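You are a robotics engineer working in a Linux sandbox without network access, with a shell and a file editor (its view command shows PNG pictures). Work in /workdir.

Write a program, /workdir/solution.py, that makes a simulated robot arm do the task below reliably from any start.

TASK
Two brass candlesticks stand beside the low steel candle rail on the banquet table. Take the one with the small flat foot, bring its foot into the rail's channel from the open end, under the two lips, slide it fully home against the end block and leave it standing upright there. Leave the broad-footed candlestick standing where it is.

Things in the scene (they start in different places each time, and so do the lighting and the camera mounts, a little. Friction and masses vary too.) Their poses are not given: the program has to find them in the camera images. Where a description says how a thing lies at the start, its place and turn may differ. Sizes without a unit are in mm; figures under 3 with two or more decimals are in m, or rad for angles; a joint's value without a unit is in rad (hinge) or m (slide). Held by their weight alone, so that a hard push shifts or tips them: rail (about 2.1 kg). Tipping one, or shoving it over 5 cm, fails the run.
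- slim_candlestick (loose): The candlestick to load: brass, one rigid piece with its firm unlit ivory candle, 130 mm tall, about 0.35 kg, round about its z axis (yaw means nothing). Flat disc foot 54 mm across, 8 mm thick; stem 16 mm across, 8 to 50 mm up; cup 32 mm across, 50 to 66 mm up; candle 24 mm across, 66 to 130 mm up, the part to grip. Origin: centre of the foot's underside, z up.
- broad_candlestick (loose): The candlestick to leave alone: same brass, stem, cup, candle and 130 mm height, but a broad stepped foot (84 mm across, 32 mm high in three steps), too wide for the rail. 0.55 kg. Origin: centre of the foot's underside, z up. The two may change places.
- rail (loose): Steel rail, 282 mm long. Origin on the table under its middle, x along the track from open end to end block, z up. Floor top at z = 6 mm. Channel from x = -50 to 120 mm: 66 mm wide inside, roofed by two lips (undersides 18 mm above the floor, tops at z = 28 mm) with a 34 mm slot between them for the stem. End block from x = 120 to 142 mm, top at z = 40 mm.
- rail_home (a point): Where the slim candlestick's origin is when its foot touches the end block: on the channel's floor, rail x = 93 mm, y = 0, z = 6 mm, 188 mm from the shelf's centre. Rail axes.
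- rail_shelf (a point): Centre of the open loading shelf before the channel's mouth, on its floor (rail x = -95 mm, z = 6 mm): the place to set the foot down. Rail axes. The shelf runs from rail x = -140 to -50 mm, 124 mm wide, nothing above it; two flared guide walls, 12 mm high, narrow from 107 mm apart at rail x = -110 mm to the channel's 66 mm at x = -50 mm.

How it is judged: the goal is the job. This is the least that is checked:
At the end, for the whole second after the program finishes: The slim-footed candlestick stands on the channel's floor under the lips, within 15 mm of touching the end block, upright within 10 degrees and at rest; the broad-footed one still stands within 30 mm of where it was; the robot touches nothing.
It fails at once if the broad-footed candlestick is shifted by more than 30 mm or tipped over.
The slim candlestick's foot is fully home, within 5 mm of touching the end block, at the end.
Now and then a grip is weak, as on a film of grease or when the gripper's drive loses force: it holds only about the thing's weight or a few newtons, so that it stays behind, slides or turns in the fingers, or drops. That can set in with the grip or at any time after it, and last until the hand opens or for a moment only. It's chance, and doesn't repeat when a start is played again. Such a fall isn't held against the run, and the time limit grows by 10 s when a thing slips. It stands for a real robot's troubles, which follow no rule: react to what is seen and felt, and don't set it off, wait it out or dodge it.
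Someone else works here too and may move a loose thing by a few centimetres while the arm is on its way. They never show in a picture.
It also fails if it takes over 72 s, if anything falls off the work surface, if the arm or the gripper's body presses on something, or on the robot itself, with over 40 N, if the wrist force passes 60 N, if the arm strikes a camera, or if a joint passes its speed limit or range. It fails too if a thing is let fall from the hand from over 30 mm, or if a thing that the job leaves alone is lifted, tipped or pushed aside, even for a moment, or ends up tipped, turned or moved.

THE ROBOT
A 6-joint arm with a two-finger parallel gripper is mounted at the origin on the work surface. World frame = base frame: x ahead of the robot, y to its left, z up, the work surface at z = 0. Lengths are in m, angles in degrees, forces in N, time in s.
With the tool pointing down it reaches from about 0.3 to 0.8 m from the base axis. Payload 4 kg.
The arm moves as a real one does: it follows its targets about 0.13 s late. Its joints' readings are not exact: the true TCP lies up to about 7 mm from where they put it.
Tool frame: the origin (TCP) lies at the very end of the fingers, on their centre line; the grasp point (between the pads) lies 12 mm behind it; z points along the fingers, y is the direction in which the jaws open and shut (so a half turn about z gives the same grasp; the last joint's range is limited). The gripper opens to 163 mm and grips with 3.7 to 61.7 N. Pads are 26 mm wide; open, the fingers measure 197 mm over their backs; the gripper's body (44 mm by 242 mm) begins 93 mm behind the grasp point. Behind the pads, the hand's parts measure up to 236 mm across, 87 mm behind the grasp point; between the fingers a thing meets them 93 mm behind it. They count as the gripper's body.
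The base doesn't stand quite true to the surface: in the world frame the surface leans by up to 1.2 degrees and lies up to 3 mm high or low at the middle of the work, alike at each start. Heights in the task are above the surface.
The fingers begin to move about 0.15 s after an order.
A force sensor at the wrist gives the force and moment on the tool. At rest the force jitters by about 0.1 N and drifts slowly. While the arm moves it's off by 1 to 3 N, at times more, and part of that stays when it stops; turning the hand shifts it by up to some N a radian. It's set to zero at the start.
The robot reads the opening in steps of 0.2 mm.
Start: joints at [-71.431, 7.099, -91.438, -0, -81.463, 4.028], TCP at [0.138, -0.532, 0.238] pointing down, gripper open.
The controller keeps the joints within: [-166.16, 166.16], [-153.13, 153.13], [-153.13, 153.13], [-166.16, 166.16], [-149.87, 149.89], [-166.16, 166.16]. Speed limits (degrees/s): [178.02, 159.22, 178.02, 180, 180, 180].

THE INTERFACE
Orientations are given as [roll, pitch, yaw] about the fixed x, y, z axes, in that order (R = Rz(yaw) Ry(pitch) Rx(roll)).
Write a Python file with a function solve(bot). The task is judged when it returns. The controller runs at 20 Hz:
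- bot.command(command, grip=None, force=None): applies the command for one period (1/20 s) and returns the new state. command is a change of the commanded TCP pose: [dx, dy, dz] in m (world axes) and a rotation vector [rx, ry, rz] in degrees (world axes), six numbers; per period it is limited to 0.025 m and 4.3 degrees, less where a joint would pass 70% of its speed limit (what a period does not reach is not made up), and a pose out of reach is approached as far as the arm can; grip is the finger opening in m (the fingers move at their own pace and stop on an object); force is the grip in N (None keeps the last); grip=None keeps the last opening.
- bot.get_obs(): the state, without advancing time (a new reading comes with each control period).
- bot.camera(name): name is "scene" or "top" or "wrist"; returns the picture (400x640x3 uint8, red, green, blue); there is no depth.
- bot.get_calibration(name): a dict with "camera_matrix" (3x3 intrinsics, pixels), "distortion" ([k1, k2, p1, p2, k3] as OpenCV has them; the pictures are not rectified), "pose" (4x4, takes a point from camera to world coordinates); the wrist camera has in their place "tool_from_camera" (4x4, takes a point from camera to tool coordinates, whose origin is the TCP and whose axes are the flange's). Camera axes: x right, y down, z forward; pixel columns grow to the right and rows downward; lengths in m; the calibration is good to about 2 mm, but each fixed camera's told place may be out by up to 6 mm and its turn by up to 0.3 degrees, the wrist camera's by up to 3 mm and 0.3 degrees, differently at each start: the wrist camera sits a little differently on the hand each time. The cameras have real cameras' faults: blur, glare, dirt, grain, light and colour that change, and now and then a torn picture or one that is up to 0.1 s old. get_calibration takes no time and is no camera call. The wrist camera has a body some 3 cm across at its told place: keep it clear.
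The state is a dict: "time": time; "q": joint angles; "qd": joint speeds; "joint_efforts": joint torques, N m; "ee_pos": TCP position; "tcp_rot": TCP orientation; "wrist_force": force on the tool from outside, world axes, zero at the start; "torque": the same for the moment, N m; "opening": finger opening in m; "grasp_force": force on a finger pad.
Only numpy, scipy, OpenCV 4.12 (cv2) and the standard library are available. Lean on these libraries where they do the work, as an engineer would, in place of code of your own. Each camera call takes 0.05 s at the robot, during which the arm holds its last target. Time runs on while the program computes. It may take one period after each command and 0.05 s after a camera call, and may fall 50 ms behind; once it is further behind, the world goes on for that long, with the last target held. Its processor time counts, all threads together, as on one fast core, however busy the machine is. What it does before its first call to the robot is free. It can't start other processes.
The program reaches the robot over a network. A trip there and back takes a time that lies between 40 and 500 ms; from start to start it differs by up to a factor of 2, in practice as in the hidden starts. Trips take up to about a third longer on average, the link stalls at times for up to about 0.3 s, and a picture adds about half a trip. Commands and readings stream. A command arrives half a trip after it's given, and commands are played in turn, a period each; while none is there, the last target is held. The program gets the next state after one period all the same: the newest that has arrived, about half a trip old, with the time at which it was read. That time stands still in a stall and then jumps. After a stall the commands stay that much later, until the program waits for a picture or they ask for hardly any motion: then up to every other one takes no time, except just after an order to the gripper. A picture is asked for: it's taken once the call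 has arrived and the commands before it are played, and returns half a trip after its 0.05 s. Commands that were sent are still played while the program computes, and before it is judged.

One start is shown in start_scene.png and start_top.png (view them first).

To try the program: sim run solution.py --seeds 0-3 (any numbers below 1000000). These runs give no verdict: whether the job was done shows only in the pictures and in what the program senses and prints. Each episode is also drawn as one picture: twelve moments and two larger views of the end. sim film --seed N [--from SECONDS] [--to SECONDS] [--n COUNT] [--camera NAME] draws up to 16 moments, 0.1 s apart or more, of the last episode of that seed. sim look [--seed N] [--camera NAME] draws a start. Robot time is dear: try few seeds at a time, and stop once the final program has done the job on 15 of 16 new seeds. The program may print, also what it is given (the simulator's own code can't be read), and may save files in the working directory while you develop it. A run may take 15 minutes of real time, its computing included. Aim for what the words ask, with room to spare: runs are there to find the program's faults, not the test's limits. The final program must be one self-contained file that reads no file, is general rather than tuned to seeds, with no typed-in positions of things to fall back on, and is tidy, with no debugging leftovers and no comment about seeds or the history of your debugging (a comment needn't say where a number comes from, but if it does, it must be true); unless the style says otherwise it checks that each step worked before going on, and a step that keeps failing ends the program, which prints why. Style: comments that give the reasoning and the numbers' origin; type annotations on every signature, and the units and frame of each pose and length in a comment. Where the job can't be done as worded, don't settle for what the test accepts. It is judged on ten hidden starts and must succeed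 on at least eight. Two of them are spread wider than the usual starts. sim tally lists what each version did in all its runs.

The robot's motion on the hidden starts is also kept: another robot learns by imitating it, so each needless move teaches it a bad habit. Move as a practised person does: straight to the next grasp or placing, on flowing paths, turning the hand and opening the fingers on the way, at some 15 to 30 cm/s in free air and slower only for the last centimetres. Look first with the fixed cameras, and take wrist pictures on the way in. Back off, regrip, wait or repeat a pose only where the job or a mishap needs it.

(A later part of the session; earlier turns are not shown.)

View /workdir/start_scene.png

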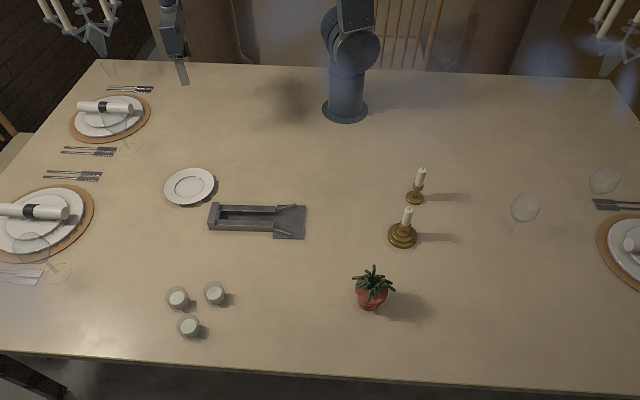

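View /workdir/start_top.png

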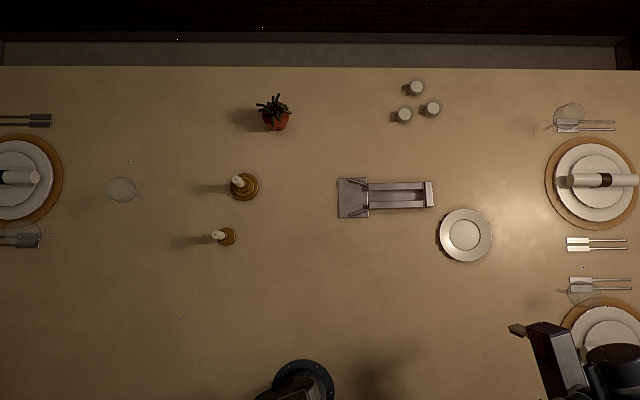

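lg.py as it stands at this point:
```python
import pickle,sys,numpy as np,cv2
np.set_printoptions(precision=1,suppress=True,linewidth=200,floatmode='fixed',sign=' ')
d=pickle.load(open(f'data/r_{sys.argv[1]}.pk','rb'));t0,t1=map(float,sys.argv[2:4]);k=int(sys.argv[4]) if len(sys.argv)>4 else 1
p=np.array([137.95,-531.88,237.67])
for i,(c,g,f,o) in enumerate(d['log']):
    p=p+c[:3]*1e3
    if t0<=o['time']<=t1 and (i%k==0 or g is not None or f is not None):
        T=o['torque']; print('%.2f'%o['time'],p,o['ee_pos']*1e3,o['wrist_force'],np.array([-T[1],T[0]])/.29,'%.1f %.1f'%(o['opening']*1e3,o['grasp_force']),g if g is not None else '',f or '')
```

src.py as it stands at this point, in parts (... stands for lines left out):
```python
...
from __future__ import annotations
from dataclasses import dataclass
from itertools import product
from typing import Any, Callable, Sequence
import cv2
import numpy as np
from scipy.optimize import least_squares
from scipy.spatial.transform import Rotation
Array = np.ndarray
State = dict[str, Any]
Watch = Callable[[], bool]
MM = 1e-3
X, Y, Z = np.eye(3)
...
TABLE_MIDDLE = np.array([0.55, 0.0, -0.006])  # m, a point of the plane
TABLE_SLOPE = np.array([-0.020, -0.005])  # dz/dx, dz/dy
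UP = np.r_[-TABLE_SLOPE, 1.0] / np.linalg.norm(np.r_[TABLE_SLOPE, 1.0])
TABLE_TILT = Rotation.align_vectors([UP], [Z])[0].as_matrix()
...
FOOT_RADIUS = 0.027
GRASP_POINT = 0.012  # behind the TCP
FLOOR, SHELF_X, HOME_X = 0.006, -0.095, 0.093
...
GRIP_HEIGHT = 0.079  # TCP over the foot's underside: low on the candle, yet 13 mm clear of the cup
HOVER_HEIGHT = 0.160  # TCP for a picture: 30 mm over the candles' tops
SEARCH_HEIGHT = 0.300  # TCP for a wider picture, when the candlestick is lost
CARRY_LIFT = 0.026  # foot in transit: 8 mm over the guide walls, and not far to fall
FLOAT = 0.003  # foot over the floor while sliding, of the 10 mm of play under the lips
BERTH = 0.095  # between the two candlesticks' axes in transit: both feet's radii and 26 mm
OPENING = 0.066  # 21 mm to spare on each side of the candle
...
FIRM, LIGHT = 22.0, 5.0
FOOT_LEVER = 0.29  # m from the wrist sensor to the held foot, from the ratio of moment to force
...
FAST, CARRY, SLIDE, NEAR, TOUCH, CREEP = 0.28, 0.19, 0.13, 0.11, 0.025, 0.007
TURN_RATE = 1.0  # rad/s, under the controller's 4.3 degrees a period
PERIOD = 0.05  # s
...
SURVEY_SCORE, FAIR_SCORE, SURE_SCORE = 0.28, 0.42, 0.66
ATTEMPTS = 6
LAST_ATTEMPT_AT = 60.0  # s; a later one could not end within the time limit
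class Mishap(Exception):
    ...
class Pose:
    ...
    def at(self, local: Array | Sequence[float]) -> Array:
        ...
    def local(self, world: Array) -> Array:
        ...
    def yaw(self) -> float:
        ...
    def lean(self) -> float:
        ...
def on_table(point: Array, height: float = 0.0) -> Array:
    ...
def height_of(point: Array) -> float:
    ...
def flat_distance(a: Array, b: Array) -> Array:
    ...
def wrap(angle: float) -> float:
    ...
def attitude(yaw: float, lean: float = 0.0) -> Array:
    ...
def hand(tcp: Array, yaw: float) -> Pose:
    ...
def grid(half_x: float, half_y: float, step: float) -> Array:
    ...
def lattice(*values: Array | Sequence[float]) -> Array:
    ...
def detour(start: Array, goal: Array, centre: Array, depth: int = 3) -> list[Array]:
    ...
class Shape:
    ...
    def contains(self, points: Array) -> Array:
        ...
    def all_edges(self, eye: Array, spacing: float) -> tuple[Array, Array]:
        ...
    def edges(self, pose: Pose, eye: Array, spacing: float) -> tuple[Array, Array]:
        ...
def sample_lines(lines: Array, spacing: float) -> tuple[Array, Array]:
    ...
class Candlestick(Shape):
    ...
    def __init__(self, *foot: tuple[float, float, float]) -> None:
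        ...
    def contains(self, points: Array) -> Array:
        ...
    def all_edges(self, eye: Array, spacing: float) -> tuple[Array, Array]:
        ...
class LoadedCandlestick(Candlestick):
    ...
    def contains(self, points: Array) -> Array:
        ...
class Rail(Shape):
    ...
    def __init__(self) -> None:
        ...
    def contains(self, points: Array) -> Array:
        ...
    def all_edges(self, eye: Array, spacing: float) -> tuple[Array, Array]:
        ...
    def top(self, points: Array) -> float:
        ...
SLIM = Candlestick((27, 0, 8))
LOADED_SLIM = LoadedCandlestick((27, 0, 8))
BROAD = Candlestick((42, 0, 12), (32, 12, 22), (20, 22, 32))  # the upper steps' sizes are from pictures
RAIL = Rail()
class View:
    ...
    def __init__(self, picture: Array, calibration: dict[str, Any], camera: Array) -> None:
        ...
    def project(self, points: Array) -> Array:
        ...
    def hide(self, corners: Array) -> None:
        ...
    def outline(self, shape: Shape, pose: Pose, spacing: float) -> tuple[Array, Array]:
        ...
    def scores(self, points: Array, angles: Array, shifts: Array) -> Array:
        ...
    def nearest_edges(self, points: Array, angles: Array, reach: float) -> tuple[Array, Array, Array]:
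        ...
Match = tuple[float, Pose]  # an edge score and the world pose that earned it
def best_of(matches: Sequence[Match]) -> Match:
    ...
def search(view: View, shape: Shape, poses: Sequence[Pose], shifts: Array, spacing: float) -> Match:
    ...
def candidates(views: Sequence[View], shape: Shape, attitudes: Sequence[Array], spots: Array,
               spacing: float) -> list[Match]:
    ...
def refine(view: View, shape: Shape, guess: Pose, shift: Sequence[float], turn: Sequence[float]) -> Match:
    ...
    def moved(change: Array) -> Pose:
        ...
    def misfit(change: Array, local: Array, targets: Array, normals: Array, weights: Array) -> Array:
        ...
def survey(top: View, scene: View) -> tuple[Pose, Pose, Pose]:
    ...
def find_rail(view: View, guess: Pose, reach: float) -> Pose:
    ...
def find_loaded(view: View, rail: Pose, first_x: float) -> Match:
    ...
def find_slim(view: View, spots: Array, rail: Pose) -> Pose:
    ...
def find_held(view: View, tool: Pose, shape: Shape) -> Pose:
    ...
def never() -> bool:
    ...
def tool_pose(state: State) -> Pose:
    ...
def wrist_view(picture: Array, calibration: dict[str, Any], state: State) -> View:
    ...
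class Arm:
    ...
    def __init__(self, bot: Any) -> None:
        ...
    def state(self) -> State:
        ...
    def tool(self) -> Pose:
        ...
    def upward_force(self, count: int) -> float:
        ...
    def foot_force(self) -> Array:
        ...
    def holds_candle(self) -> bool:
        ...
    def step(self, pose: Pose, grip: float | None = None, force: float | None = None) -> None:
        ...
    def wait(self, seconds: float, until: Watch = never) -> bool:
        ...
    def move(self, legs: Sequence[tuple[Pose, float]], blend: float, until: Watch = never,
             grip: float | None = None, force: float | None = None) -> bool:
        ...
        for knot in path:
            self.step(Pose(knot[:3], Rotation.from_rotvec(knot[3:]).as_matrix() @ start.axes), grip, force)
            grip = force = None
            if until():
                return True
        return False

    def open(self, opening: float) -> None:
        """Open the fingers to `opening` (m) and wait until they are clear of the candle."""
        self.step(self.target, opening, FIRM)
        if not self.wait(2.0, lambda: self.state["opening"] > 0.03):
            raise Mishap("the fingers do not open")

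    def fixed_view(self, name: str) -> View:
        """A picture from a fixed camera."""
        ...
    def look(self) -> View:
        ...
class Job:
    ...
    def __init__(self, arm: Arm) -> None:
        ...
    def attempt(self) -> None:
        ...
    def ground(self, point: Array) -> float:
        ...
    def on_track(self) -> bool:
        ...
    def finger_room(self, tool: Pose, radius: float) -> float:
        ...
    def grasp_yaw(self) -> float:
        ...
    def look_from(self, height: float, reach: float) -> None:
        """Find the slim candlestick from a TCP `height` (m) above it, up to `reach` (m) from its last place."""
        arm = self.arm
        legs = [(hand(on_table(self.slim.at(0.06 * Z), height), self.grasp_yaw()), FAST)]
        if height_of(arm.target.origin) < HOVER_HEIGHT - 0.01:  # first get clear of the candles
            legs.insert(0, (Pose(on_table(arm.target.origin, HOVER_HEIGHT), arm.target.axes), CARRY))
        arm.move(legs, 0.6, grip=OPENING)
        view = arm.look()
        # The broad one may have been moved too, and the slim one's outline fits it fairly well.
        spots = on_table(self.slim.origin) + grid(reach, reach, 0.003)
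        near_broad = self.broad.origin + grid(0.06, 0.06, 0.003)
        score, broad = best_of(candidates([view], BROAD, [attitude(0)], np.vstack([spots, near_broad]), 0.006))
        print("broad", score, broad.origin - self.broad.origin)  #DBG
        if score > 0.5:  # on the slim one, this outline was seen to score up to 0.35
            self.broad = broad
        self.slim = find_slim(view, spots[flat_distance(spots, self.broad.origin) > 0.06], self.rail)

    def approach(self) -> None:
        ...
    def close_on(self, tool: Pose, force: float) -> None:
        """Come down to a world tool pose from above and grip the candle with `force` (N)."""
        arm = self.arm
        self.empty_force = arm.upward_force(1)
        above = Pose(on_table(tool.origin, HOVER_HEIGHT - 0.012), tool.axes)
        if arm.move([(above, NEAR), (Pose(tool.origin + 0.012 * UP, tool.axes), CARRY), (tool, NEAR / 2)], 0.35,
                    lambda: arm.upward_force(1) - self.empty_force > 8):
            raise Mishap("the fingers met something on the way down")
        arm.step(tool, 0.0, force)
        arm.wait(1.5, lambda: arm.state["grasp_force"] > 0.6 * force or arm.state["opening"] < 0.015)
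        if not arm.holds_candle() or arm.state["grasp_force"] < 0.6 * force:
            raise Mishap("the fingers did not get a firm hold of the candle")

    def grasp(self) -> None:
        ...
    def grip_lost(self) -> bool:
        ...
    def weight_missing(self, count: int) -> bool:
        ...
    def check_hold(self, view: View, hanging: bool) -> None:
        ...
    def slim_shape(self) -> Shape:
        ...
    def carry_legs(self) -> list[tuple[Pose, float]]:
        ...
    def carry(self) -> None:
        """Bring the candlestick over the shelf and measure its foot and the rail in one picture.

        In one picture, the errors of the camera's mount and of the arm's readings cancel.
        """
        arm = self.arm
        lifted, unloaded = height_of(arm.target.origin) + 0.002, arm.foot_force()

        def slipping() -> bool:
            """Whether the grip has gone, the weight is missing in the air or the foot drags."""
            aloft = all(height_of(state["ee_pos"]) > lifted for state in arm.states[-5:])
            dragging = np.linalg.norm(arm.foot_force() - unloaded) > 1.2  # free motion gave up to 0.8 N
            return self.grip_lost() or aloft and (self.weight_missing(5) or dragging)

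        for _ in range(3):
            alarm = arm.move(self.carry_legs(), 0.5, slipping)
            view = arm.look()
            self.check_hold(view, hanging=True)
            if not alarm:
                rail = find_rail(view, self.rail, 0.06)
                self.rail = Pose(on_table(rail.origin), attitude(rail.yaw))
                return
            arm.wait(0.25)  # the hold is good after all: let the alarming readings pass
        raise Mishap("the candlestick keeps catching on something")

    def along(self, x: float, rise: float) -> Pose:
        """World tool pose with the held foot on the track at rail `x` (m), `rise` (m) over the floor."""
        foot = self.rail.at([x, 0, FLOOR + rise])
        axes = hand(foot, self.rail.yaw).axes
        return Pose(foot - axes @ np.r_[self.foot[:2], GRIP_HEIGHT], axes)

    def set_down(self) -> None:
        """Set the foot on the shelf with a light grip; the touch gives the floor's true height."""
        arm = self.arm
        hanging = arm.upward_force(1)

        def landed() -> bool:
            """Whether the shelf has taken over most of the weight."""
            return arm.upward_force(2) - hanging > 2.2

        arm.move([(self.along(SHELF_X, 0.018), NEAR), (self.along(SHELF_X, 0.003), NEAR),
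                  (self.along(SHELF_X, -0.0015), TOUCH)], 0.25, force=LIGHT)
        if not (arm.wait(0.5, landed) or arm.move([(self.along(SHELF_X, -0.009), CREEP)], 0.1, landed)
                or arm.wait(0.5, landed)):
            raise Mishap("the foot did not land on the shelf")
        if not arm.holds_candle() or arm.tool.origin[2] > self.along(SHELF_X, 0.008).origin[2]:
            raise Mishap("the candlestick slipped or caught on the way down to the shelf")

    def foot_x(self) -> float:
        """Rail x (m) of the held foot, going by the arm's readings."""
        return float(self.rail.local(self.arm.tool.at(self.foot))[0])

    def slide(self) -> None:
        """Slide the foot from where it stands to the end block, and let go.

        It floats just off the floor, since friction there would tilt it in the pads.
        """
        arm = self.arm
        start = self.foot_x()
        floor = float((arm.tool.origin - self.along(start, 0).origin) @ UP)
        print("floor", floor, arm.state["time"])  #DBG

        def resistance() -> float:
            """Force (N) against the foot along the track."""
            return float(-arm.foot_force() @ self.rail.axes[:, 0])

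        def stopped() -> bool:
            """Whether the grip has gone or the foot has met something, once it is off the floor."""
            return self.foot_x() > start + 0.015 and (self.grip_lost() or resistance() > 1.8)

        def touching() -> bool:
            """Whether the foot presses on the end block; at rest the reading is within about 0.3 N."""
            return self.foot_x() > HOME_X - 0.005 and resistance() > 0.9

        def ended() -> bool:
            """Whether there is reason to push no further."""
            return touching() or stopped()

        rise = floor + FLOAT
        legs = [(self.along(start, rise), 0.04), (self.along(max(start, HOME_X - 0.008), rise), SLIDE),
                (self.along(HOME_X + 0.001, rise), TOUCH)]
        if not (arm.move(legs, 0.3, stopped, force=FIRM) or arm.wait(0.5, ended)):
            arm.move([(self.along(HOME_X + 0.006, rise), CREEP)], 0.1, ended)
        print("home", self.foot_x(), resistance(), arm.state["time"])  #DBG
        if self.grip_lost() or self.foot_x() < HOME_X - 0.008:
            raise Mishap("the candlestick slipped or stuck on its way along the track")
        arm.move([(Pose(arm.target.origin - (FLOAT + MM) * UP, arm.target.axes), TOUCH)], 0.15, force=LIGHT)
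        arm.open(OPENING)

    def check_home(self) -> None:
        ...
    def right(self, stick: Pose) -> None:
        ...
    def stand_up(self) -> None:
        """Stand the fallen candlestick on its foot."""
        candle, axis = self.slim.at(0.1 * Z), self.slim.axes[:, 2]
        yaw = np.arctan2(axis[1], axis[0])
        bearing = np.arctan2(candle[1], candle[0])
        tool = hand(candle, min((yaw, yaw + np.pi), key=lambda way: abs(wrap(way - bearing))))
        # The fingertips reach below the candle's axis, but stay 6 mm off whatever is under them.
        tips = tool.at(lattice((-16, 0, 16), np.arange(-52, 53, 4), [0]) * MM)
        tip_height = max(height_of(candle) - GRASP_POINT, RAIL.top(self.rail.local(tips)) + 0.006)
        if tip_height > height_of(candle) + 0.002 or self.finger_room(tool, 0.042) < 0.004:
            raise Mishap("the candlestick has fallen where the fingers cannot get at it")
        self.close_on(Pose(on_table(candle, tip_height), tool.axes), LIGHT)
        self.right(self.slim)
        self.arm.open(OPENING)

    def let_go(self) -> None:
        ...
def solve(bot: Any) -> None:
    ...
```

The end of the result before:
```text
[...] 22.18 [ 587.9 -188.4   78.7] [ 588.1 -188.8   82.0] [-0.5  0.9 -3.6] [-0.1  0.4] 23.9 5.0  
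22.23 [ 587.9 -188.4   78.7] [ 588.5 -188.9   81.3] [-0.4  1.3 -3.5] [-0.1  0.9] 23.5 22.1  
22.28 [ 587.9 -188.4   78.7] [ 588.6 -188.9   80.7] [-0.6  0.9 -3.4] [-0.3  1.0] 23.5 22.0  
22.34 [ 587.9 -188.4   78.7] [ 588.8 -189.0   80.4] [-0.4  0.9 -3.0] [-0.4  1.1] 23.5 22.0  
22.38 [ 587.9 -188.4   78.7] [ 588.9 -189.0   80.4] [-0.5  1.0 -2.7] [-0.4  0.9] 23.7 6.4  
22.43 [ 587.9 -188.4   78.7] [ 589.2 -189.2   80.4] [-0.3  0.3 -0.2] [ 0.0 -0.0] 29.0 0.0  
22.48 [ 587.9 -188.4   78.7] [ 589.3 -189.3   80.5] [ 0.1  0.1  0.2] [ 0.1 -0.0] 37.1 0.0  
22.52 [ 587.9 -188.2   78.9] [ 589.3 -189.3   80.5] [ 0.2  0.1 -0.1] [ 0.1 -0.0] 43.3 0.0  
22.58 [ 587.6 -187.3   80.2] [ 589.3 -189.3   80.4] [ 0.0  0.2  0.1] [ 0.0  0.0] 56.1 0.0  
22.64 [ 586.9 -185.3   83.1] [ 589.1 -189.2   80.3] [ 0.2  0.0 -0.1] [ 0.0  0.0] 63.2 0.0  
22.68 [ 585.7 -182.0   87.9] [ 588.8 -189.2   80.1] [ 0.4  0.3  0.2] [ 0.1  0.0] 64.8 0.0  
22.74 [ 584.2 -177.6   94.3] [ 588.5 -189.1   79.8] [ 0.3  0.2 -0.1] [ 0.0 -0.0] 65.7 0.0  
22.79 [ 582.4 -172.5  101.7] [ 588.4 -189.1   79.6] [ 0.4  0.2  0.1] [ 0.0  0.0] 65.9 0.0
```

```bash
cd /workdir; cat > st2.py <<'E'
import pickle,glob,numpy as np
for f in sorted(glob.glob('data/r_*.pk')):
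    d=pickle.load(open(f,'rb')); L=d['log']
    for i,(c,g,fo,o) in enumerate(L):
        if fo==5.0 and g is None and o['wrist_force'][2]<-2 and o['ee_pos'][2]>0.093:
            S=[x[3] for x in L[i:i+60]]; F=np.array([s['wrist_force'][2] for s in S]); z=np.array([s['ee_pos'][2] for s in S])*1e3
            k=np.argmax(F>F[0]+3); print(f[7:-3],'xy',o['ee_pos'][:2].round(2),'start %.1f contact between %.1f %.1f min %.1f Fmin %.1f Fmax %.1f'%(z[0],z[0]-z[k-1],z[0]-z[k],z[0]-z[:k+10].min(),F[:k].min(),F[:k+10].max()))
E
python3 st2.py
```

```text
76353867 xy [ 0.43 -0.03] start 100.9 contact between 18.2 19.2 min 20.0 Fmin -4.4 Fmax 11.6
76353872 xy [0.43 0.06] start 100.1 contact between 16.9 19.3 min 19.9 Fmin -4.9 Fmax 12.0
76353927 xy [ 0.62 -0.11] start 97.4 contact between 18.6 19.6 min 19.9 Fmin -4.5 Fmax 7.8
76353960 xy [ 0.66 -0.01] start 95.4 contact between 18.9 19.1 min 19.2 Fmin -4.5 Fmax 0.8
77417512 xy [ 0.66 -0.11] start 96.2 contact between 15.0 16.7 min 18.0 Fmin -4.5 Fmax 13.4
77417520 xy [0.55 0.05] start 98.5 contact between 17.1 20.2 min 20.4 Fmin -3.8 Fmax 7.5
77417522 xy [0.68 0.08] start 94.9 contact between 20.0 20.1 min 21.0 Fmin -3.7 Fmax 18.0
77524385 xy [ 0.54 -0.04] start 99.3 contact between 19.2 19.7 min 19.7 Fmin -3.7 Fmax 7.2
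77525434 xy [ 0.61 -0.05] start 97.4 contact between 18.7 19.8 min 20.1 Fmin -5.6 Fmax 5.3
77532357 xy [ 0.56 -0.12] start 98.1 contact between 17.9 18.8 min 19.0 Fmin -5.1 Fmax 9.9
77540314 xy [ 0.54 -0.09] start 98.6 contact between 17.4 18.9 min 19.4 Fmin -3.7 Fmax 10.6
8278380334 xy [ 0.56 -0.02] start 98.2 contact between 17.8 19.4 min 19.7 Fmin -4.9 Fmax 10.3
8278380399 xy [ 0.63 -0.05] start 98.0 contact between 17.8 19.1 min 19.7 Fmin -4.7 Fmax 9.4
8278414036 xy [ 0.58 -0.08] start 97.6 contact between 7.5 11.6 min 18.2 Fmin -9.7 Fmax 14.0
8278440955 xy [0.53 0.02] start 99.6 contact between 16.7 19.2 min 20.1 Fmin -4.6 Fmax 12.2
```

```bash
cd /workdir; python3 - <<'E'
s=open('src.py').read()
def rep(a,b):
    global s
    assert s.count(a)==1,a
    s=s.replace(a,b)
rep("lifted, unloaded = height_of(arm.target.origin) + 0.002, arm.foot_force()","lifted = height_of(arm.target.origin) + 0.002")
rep("arm.foot_force() - unloaded)","arm.foot_force())")
a=s.index("        arm = self.arm\n        hanging = arm.upward_force(1)"); b=s.index("    def foot_x")
s=s[:a]+'''        arm = self.arm
        arm.move([(self.along(SHELF_X, 0.018), NEAR), (self.along(SHELF_X, 0.003), NEAR),
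                  (self.along(SHELF_X, -0.0015), TOUCH)], 0.25, force=LIGHT)
        if not self.land(0.008):
            raise Mishap("the foot did not land on the shelf")

'''+s[b:]
rep('''    def set_down(self)''','''    def land(self, depth: float) -> bool:
        """Whether the floor takes the weight; if it does not, feel for it up to `depth` (m) lower."""
        arm = self.arm

        def landed() -> bool:
            """Whether the weight is off the hand."""
            return self.weight_missing(2)

        lower = Pose(arm.target.origin - depth * UP, arm.target.axes)
        return arm.wait(0.5, landed) or arm.move([(lower, CREEP)], 0.1, landed) or arm.wait(0.5, landed)

    def set_down(self)''')
rep('''        floor = float((arm.tool.origin - self.along(start, 0).origin) @ UP)
''','''        # The reading may be from before the arm stopped; pressing on the floor, it stops some 2 mm high.
        floor = min((arm.tool.origin - self.along(start, 0).origin) @ UP,
                    (arm.target.origin - self.along(start, 0).origin) @ UP + 0.002)
''')
rep("HOME_X + 0.001, rise","HOME_X + 0.0005, rise")
rep('''        arm.move([(Pose(arm.target.origin - (FLOAT + MM) * UP, arm.target.axes), TOUCH)], 0.15, force=LIGHT)
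        arm.open(OPENING)
''','''        # Let go only once it stands, or it rocks back from the block. The arm's play takes up 2 mm.
        arm.move([(Pose(arm.target.origin - (FLOAT + 0.0025) * UP, arm.target.axes), TOUCH)], 0.15, force=LIGHT)
        if not self.land(0.006):
            raise Mishap("the foot did not land on the channel's floor")
        arm.open()
''')
rep('''    def open(self, opening: float) -> None:
        """Open the fingers to `opening` (m) and wait until they are clear of the candle."""
        self.step(self.target, opening, FIRM)''','''    def open(self) -> None:
        """Open the fingers and wait until they are clear of the candle."""
        self.step(self.target, OPENING)''')
s=s.replace("arm.open(OPENING)","arm.open()")
open('src.py','w').write(s)
E
cat > inject.py <<'E'

# dev only: emulate a lost grip by opening the jaws a hair (hidden from the program) some ticks after the grasp
_cmd=_Spy.command
PLAN=@PLAN@
def _command(s,c,grip=None,force=None):
    if not hasattr(s,'k'):
        import os
        s.k=None; s.weak=False; s.done=False
        for j in range(99):
            try: os.close(os.open(f'/workdir/data/lock{j}',os.O_CREAT|os.O_EXCL)); break
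            except FileExistsError: pass
        s.plan=PLAN[j%len(PLAN)]; print('PLAN',s.plan)
    at,gap,dur,push=s.plan
    if s.k is None and s.log and s.log[-1][3]['grasp_force']>10: s.k=0
    if s.k is not None: s.k+=1
    if s.weak and grip is not None and grip>0.03: s.weak=False
    if s.k==at:
        s.weak=True; grip=gap; print('INJECT',s.log[-1][3]['time'])
        if push:
            for i in range(12): _cmd(s,[0,0,.002,0,0,0],grip=0,force=4)
            for i in range(push): _cmd(s,[0,0,-.0022,0,0,0] if i<10 else [0,0,0,0,0,0])
            R=tool_pose(s.log[-1][3]).axes
            for i in range(22): _cmd(s,np.r_[R[:,0]*.004+[0,0,-.0002*i],0,0,0])
            _cmd(s,np.zeros(6),grip=.05)
            for i in range(10): _cmd(s,np.zeros(6))
    elif s.weak and s.k==at+dur: s.weak=False; grip=0.0
    elif s.weak: grip=None
    o=_cmd(s,c,grip,force)
    if s.weak and gap<0.026: o=dict(o,opening=.0235,grasp_force=22.)
    return o
_Spy.command=_command
E
mk(){ rm -f data/lock*; cat src.py harness.py > dev.py; sed "s/@PLAN@/$1/" inject.py >> dev.py; }
mk "[(1,.0243,999,0),(18,.0243,999,0),(24,.0243,2,0),(85,.0243,999,0)]"; sim run dev.py --seeds 12-15 | tee out.txt
```

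```text
seed 12: ran (25.02 s, 1.21 s of it while the program computed)
  peaks (forces smoothed over 0.04 s; joint_speed as a share of its limit): {'wrist_N': 9.03, 'joint_speed': 0.29}
  printed:
    survey 0.7376540009404572 0.5997523189296383 0.6058858748169038
    PLAN (18, 0.0243, 999, 0)
    broad 0.31487992881000904 [ 0.09    0.221  -0.0029]
    slim [(0.79, array([ 0.5773,  0.3392, -0.0098]), 0)]
    INJECT 8.3
    At 9.4 s the grip was lost.
    held 0.06097737350904873 [-0.003  -0.001   0.0791] 3.2354046283810423
    held 0.3657689225783042 [-0.0397  0.0041  0.1066] 18.752841925268974
    broad 0.7113554627745302 [-0.0056 -0.0061  0.0001]
    slim [(0.8, array([ 0.5993,  0.2214, -0.0119]), 0)]
    held 0.7870113082796509 [0.0021 0.0008 0.0796] 0.37844054401174343
    rail 0.8041388966212762 [ 0.0059 -0.0034  0.0018] -0.3369335816525774
    floor 0.0005000000000000041 18.8833
    home 0.09320294343275509 1.1823280232117928 21.2833
    rail 0.8272846849076169 [-0.0004  0.0009  0.0016] -0.038073159299212254
    end 0.7295444712919348 [0.0921 0.0006 0.006 ]
    Done: the slim candlestick stands 0.9 mm from the end block.
    log 8389596836
seed 13: ran (31.27 s, 2.43 s of it while the program computed)
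  peaks (forces smoothed over 0.04 s; joint_speed as a share of its limit): {'wrist_N': 10.92, 'joint_speed': 0.25}; upsets: ['slim_candlestick was moved 32 mm at 4.9 s']
  printed:
    survey 0.6163615643138617 0.5127930198926383 0.5143258017847883
    PLAN (85, 0.0243, 999, 0)
    broad 0.7450721170554382 [-0.005  -0.003   0.0001]
    slim [(0.8, array([ 0.6367,  0.1506, -0.0112]), 1)]
    held 0.8193367004394532 [0.002  0.0015 0.0808] 0.8209057544684826
    rail 0.8478542911305147 [ 0.0063 -0.0051  0.0012] -1.4941801019783516
    floor 5.289134921550545e-05 12.275
    INJECT 13.1167
    home 0.0963643182479292 0.027242509333944634 15.7333
    rail 0.811001186457155 [-0.0016  0.0008 -0.0014] -0.11787084562195356
    end 0.17611986306997446 [ 0.0955 -0.0041  0.006 ]
    At 18.3 s the candlestick is not seen standing against the end block.
    broad 0.25666689786044034 [ 0.0765 -0.4914  0.0009]
    slim [(0.52, array([ 0.5562, -0.1984, -0.0051]), 0), (0.78, array([ 0.5557, -0.2012,  0.0009]), 0), (0.49, array([ 0.5548, -0.2033, -0.0072]), 6), (0.18, array([ 0.6349, -0.2032,  0.0215]), 97)]
    held 0.7646268315675879 [-0.0001  0.0027  0.0843] 1.1528818364413056
    floor 0.000959740229071088 24.6417
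    home 0.09313885395304894 0.9431228982737536 26.8167
    rail 0.8318824710702537 [ 0.0002 -0.0003 -0.0015] -0.0023306336387694136
    end 0.6270533970424107 [ 0.0919 -0.0007  0.006 ]
    Done: the slim candlestick stands 1.1 mm from the end block.
    log 8389596822
seed 14: ran (24.29 s, 1.24 s of it while the program computed)
  peaks (forces smoothed over 0.04 s; joint_speed as a share of its limit): {'wrist_N': 12.75, 'joint_speed': 0.32}
  printed:
    survey 0.586943867894608 0.5015422778954766 0.4842567572863462
    PLAN (1, 0.0243, 999, 0)
    broad 0.6831324758705186 [-0.006  -0.012   0.0002]
    slim [(0.71, array([ 0.3716,  0.2851, -0.004 ]), 0)]
    INJECT 6.9917
    At 8.4 s the grip was lost.
    held 0.3338203430175781 [-0.0125 -0.0024  0.0706] 3.7548090552935944
    held 0.6325797286688113 [-0.0264  0.0046  0.0748] 17.685520504753935
    broad 0.7865232534744032 [ 0.006   0.     -0.0001]
    slim [(0.74, array([ 0.3931,  0.2708, -0.0042]), 1)]
    held 0.7626313497853834 [-0.0006  0.0015  0.0809] 0.46633332679518813
    rail 0.8293880246720224 [ 0.0075 -0.0068  0.0011] 0.8821866029069771
    floor 0.000500000000000005 17.9167
    home 0.09303452216796934 1.4258173624245212 20.2833
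    rail 0.8223780291112839 [-0.0016  0.0008  0.0002] -0.028219909179192853
    end 0.7082300401271734 [ 0.0903 -0.0005  0.006 ]
    Done: the slim candlestick stands 2.7 mm from the end block.
    log 8389598345
seed 15: ran (22.42 s, 0.84 s of it while the program computed)
  peaks (forces smoothed over 0.04 s; joint_speed as a share of its limit): {'wrist_N': 11.56, 'joint_speed': 0.3}
  printed:
    survey 0.7432651251134739 0.6346742685831972 0.6276630265638512
    PLAN (24, 0.0243, 2, 0)
    broad 0.3168620102697139 [-0.101  -0.183   0.0029]
    slim [(0.79, array([ 0.5039,  0.0811, -0.0053]), 0)]
    INJECT 8.0417
    held 0.7614792468501073 [ 0.0049 -0.0036  0.0968] 1.0890052703997377
    At 9.0 s the candlestick slipped in the fingers.
    held 0.7566830504174326 [ 0.0051 -0.0036  0.0965] 1.1340038970734982
    broad 0.3316258785909392 [-0.05   -0.3152  0.0026]
    slim [(0.79, array([ 0.5615, -0.0318, -0.0053]), 1)]
    held 0.8211352608420632 [ 0.0021 -0.0019  0.0811] 0.6590567866921796
    floor 0.0008162140562343558 14.8417
    home 0.09670968754006846 0.013184154545284878 18.4417
    rail 0.8060394196552764 [ 0.0039  0.0021 -0.0001] -1.5294570761475268
    end 0.6378910559734315 [0.0938 0.0012 0.006 ]
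    Done: the slim candlestick stands 0.0 mm from the end block.
    log 8389601561
seed 12 drawn, picture: /workdir/pics/film_35_12.png
seed 13 drawn, picture: /workdir/pics/film_35_13.png
seed 14 drawn, picture: /workdir/pics/film_35_14.png
seed 15 drawn, picture: /workdir/pics/film_35_15.png
4 run
```

```bash
cd /workdir; python3 lg.py 8389598345 20.0 21.7; echo;  python3 lg.py 8389596836 21.1 22.5; echo; python3 lg.py 8389596836 8.2 9.5
```

View /workdir/pics/film_35_14.png

```text
20.03 [ 587.2 -188.5   81.7] [ 585.8 -184.5   82.1] [ 0.0  0.6 -3.6] [ 0.0 -0.0] 23.5 22.0  
20.07 [ 587.2 -188.5   81.7] [ 586.0 -185.3   82.2] [ 0.0  0.8 -3.6] [ 0.0 -0.1] 23.5 22.0  
20.13 [ 587.2 -188.5   81.7] [ 586.4 -186.4   82.5] [-0.2  0.2 -3.2] [ 0.0 -0.1] 23.5 22.0  
20.18 [ 587.2 -188.5   81.7] [ 586.7 -187.1   82.7] [ 0.2  0.5 -3.7] [-0.0  0.3] 23.5 22.0  
20.23 [ 587.2 -188.5   81.7] [ 587.0 -187.8   82.9] [-0.2  0.9 -3.1] [-0.3  1.1] 23.5 22.0  
20.28 [ 587.2 -188.5   81.7] [ 587.2 -188.2   82.8] [-0.5  1.9 -3.2] [-0.5  1.6] 23.5 22.0  
20.30 [ 587.1 -188.5   81.4] [ 587.2 -188.3   82.8] [-0.6  2.1 -3.5] [-0.4  1.7] 23.5 22.0  5.0
20.31 [ 587.1 -188.5   80.4] [ 587.2 -188.3   82.8] [-0.5  2.0 -3.4] [-0.5  1.7] 23.5 22.0  
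20.31 [ 587.1 -188.5   79.2] [ 587.2 -188.3   82.8] [-0.5  2.0 -3.4] [-0.5  1.7] 23.5 22.0  
20.31 [ 587.1 -188.5   77.9] [ 587.2 -188.3   82.8] [-0.5  2.0 -3.4] [-0.5  1.7] 23.5 22.0  
20.52 [ 587.1 -188.5   76.9] [ 587.1 -188.6   82.5] [-0.7  2.3 -3.3] [-0.3  2.0] 23.5 22.0  
20.57 [ 587.0 -188.5   76.3] [ 587.1 -188.6   82.5] [-0.5  2.2 -3.2] [-0.2  2.0] 23.5 22.0  
20.62 [ 587.0 -188.5   76.2] [ 587.1 -188.7   82.5] [-0.1 -0.3 -3.3] [-0.0 -0.1] 23.9 4.5  
20.68 [ 587.0 -188.5   76.2] [ 587.2 -188.8   82.6] [ 0.0  0.5 -3.5] [-0.1  0.3] 23.9 5.0  
20.73 [ 587.0 -188.5   76.2] [ 587.2 -188.9   82.6] [-0.2  0.9 -3.4] [-0.1  0.4] 23.9 5.0  
20.78 [ 587.0 -188.5   76.2] [ 587.1 -189.0   82.3] [-0.6  0.6 -3.5] [-0.1  0.3] 23.9 5.0  
20.83 [ 587.0 -188.5   76.2] [ 587.0 -189.0   81.8] [-0.7  0.7 -3.2] [-0.3  0.3] 23.9 5.0  
20.87 [ 587.0 -188.5   76.2] [ 587.2 -189.0   81.3] [-0.3  0.9 -3.1] [-0.2  0.4] 23.9 5.0  
20.92 [ 587.0 -188.5   76.2] [ 587.8 -189.2   80.4] [ 0.0  0.7 -3.7] [-0.1  0.5] 23.9 5.0  
20.98 [ 587.0 -188.5   76.2] [ 588.3 -189.3   79.7] [-0.8  3.2  9.3] [-0.9  2.0] 23.9 5.0  
21.02 [ 587.0 -188.5   76.2] [ 588.5 -189.3   79.5] [-1.5  3.0  9.8] [-1.3  1.9] 23.9 5.0 0.066 
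21.08 [ 587.0 -188.5   76.2] [ 588.6 -189.4   79.4] [-1.6  3.1  9.6] [-1.5  2.0] 23.9 5.0  
21.10 [ 587.0 -188.5   76.2] [ 588.6 -189.4   79.4] [-1.6  3.2  9.9] [-1.5  2.1] 23.9 5.0  
21.15 [ 587.0 -188.5   76.2] [ 588.6 -189.4   79.4] [-2.0  3.3  9.9] [-1.6  2.0] 23.9 5.0  
21.22 [ 587.0 -188.5   76.2] [ 588.7 -189.4   79.4] [-1.9  3.2  9.6] [-1.6  2.0] 23.9 5.0  
21.27 [ 587.0 -188.5   76.2] [ 588.7 -189.4   79.4] [-1.9  3.0  9.6] [-1.6  1.9] 23.9 5.0  
21.33 [ 587.0 -188.5   76.2] [ 588.7 -189.4   79.4] [-1.9  3.1  9.8] [-1.6  2.0] 23.9 5.0  
21.38 [ 587.0 -188.5   76.2] [ 588.7 -189.4   79.4] [-1.9  3.1  9.6] [-1.6  2.0] 23.9 5.0  
21.43 [ 587.0 -188.5   76.2] [ 588.7 -189.4   79.4] [ 0.5  0.7  1.6] [ 0.1  0.3] 24.1 0.4  
21.48 [ 587.0 -188.5   76.2] [ 589.1 -189.7   79.2] [ 0.1 -0.1  0.5] [ 0.2 -0.0] 30.6 0.0  
21.52 [ 587.0 -188.3   76.5] [ 589.1 -189.7   79.1] [ 0.3 -0.3  0.4] [ 0.1  0.0] 37.5 0.0  
21.58 [ 586.7 -187.5   77.7] [ 588.8 -189.6   78.7] [ 0.2  0.1 -0.2] [ 0.1  0.1] 48.3 0.0  
21.62 [ 586.0 -185.6   80.6] [ 588.5 -189.6   78.3] [-0.0  0.4 -0.1] [ 0.1  0.0] 56.5 0.0  
21.68 [ 584.9 -182.3   85.5] [ 588.1 -189.5   78.0] [ 0.2  0.2  0.0] [ 0.0  0.0] 62.6 0.0  

21.13 [ 571.6 -249.6   82.8] [ 572.4 -248.2   83.5] [-0.9  0.4 -4.1] [ 0.0  0.0] 23.5 22.0  
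21.18 [ 571.6 -249.6   82.8] [ 572.2 -248.9   83.6] [-0.3  0.8 -4.0] [ 0.3  0.6] 23.5 22.0  
21.23 [ 571.6 -249.6   82.8] [ 572.1 -249.3   83.7] [-0.3  1.1 -3.9] [ 0.4  1.0] 23.5 22.0  
21.28 [ 571.6 -249.6   82.8] [ 572.1 -249.6   83.7] [-0.1  1.3 -4.0] [ 0.4  1.2] 23.5 22.0  
21.33 [ 571.6 -249.6   82.5] [ 572.0 -249.6   83.7] [-0.1  1.4 -3.8] [ 0.5  1.3] 23.5 22.0  5.0
21.38 [ 571.6 -249.6   81.5] [ 572.0 -249.7   83.6] [ 0.1  1.6 -3.9] [ 0.6  1.4] 23.5 22.0  
21.43 [ 571.6 -249.6   80.3] [ 572.0 -249.7   83.6] [ 0.3  1.8 -4.0] [ 0.6  1.4] 23.5 22.0  
21.47 [ 571.5 -249.6   79.0] [ 572.0 -249.7   83.6] [ 0.3  1.5 -4.0] [ 0.6  1.4] 23.5 22.0  
21.53 [ 571.5 -249.6   78.0] [ 571.9 -249.8   83.6] [-0.2  0.4 -4.2] [ 0.2  0.2] 23.9 5.0  
21.58 [ 571.5 -249.6   77.4] [ 571.8 -249.9   83.5] [-0.4  0.3 -4.2] [ 0.2  0.2] 23.9 5.0  
21.62 [ 571.5 -249.6   77.3] [ 571.8 -250.0   83.4] [-0.4  0.3 -3.8] [ 0.2  0.3] 23.9 5.0  
21.68 [ 571.5 -249.6   77.3] [ 571.6 -250.0   83.0] [-0.3  0.1 -3.6] [ 0.3  0.3] 23.9 5.0  
21.73 [ 571.5 -249.6   77.3] [ 571.6 -250.0   82.2] [-1.0  0.2 -4.0] [-0.1  0.4] 23.9 5.0  
21.78 [ 571.5 -249.6   77.3] [ 572.1 -250.2   81.4] [-0.9  0.3 -3.5] [ 0.2  0.3] 23.9 5.0  
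21.83 [ 571.5 -249.6   77.3] [ 572.8 -250.4   80.8] [ 0.0  3.0  7.4] [ 0.1  2.2] 23.9 5.0  
21.88 [ 571.5 -249.6   77.3] [ 572.9 -250.4   80.5] [-0.5  3.9  8.0] [-0.0  2.4] 23.9 5.0 0.066 
21.93 [ 571.5 -249.6   77.3] [ 573.1 -250.5   80.5] [-0.6  3.6  8.1] [-0.3  2.3] 23.9 5.0  
21.98 [ 571.5 -249.6   77.3] [ 573.1 -250.5   80.5] [-0.8  3.9  8.4] [-0.4  2.4] 23.9 5.0  
22.03 [ 571.5 -249.6   77.3] [ 573.1 -250.5   80.5] [-1.0  3.9  8.2] [-0.6  2.4] 23.9 5.0  
22.07 [ 571.5 -249.6   77.3] [ 573.1 -250.5   80.5] [-0.9  3.8  8.4] [-0.6  2.4] 23.9 5.0  
22.12 [ 571.5 -249.6   77.3] [ 573.1 -250.5   80.5] [-0.9  4.0  8.3] [-0.6  2.5] 23.9 5.0  
22.17 [ 571.5 -249.6   77.3] [ 573.1 -250.5   80.5] [-0.8  3.9  8.5] [-0.6  2.5] 23.9 5.0  
22.23 [ 571.5 -249.6   77.3] [ 573.1 -250.6   80.3] [-0.8  0.3 -0.5] [-0.1 -0.0] 25.3 0.0  
22.27 [ 571.5 -249.6   77.3] [ 573.4 -250.9   80.2] [-0.4  0.6 -0.2] [ 0.1 -0.1] 31.9 0.0  
22.33 [ 571.6 -249.4   77.6] [ 573.2 -250.9   80.0] [-0.8  0.1 -0.0] [ 0.1  0.0] 42.0 0.0  
22.38 [ 571.7 -248.6   78.8] [ 573.0 -250.8   79.7] [-0.6  0.4  0.2] [ 0.1 -0.1] 50.0 0.0  
22.41 [ 572.2 -246.7   81.8] [ 572.7 -250.7   79.4] [-0.5  0.5  0.1] [ 0.1 -0.1] 56.5 0.0  
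22.46 [ 572.9 -243.5   86.8] [ 572.4 -250.6   79.0] [ 0.1  0.3  0.3] [ 0.1 -0.1] 62.6 0.0  

8.21 [ 585.0  303.2   95.4] [ 578.5  337.9   82.5] [-0.3  2.1 -4.7] [-0.0  0.3] 23.5 22.0  
8.25 [ 586.2  293.9   95.4] [ 579.7  336.8   86.5] [ 1.2  1.1 -4.1] [ 0.2  0.3] 23.5 22.0  
8.30 [ 587.4  284.4   95.4] [ 581.5  334.4   91.2] [-0.8 -0.2 -4.3] [-0.1  0.3] 23.5 22.0  
8.35 [ 588.5  275.0   95.5] [ 583.8  330.5   95.3] [ 0.1  1.5 -3.4] [ 0.3  0.6] 23.5 22.0 0.0243 
8.41 [ 589.7  265.6   95.5] [ 585.3  323.2   97.9] [ 0.5  1.2 -2.3] [ 0.3  0.5] 23.5 22.0  
8.46 [ 590.9  256.1   95.5] [ 585.5  314.6   98.3] [ 0.1  1.8 -3.4] [ 0.2  0.2] 23.5 22.0  
8.50 [ 592.1  246.7   95.5] [ 585.2  306.5   97.9] [-0.4  0.7 -3.7] [-0.2 -0.0] 23.5 22.0  
8.56 [ 593.2  237.3   95.5] [ 585.5  295.0   96.9] [-1.9  0.4 -4.0] [ 0.0 -0.1] 23.5 22.0  
8.61 [ 594.4  227.9   95.6] [ 586.4  285.3   96.3] [-1.4 -0.4 -5.6] [ 0.1 -0.1] 23.5 22.0  
8.66 [ 595.6  218.4   95.6] [ 587.5  275.8   96.0] [-1.0 -0.8 -5.0] [ 0.2 -0.2] 23.7 11.6  
8.71 [ 596.7  209.0   95.6] [ 588.8  266.5   96.1] [-0.5 -0.8 -1.1] [ 0.1 -0.1] 24.1 0.0  
8.76 [ 597.9  199.6   95.6] [ 590.5  257.3   96.6] [ 2.1  1.9 -1.0] [-1.6 -1.0] 24.3 2.2  
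8.81 [ 599.1  190.2   95.7] [ 592.0  248.1   97.0] [-0.7  1.5  0.9] [-0.3  0.6] 24.3 0.4  
8.82 [ 600.2  180.7   95.7] [ 592.5  245.0   97.1] [-0.2  1.3 -0.3] [-0.3  0.4] 24.3 0.4  
8.87 [ 601.4  171.3   95.7] [ 593.6  237.3   97.2] [-0.4  0.7 -0.5] [-0.3  0.1] 24.3 0.4  
8.95 [ 601.4  171.3   95.7] [ 595.6  221.4   97.0] [-0.8 -1.4 -0.0] [-0.3  0.5] 24.3 0.5  
9.01 [ 601.4  171.3   95.7] [ 596.8  210.4   96.8] [-1.4 -0.5 -0.4] [-0.3  0.3] 24.3 0.3  
9.06 [ 601.4  171.3   95.7] [ 598.0  200.9   96.7] [ 1.5  1.2  1.1] [ 0.1 -0.2] 24.3 0.0  
9.45 [ 601.4  171.3   95.7] [ 601.9  170.0   96.9] [-0.3  0.2  0.0] [ 0.1 -0.0] 24.3 0.0
```

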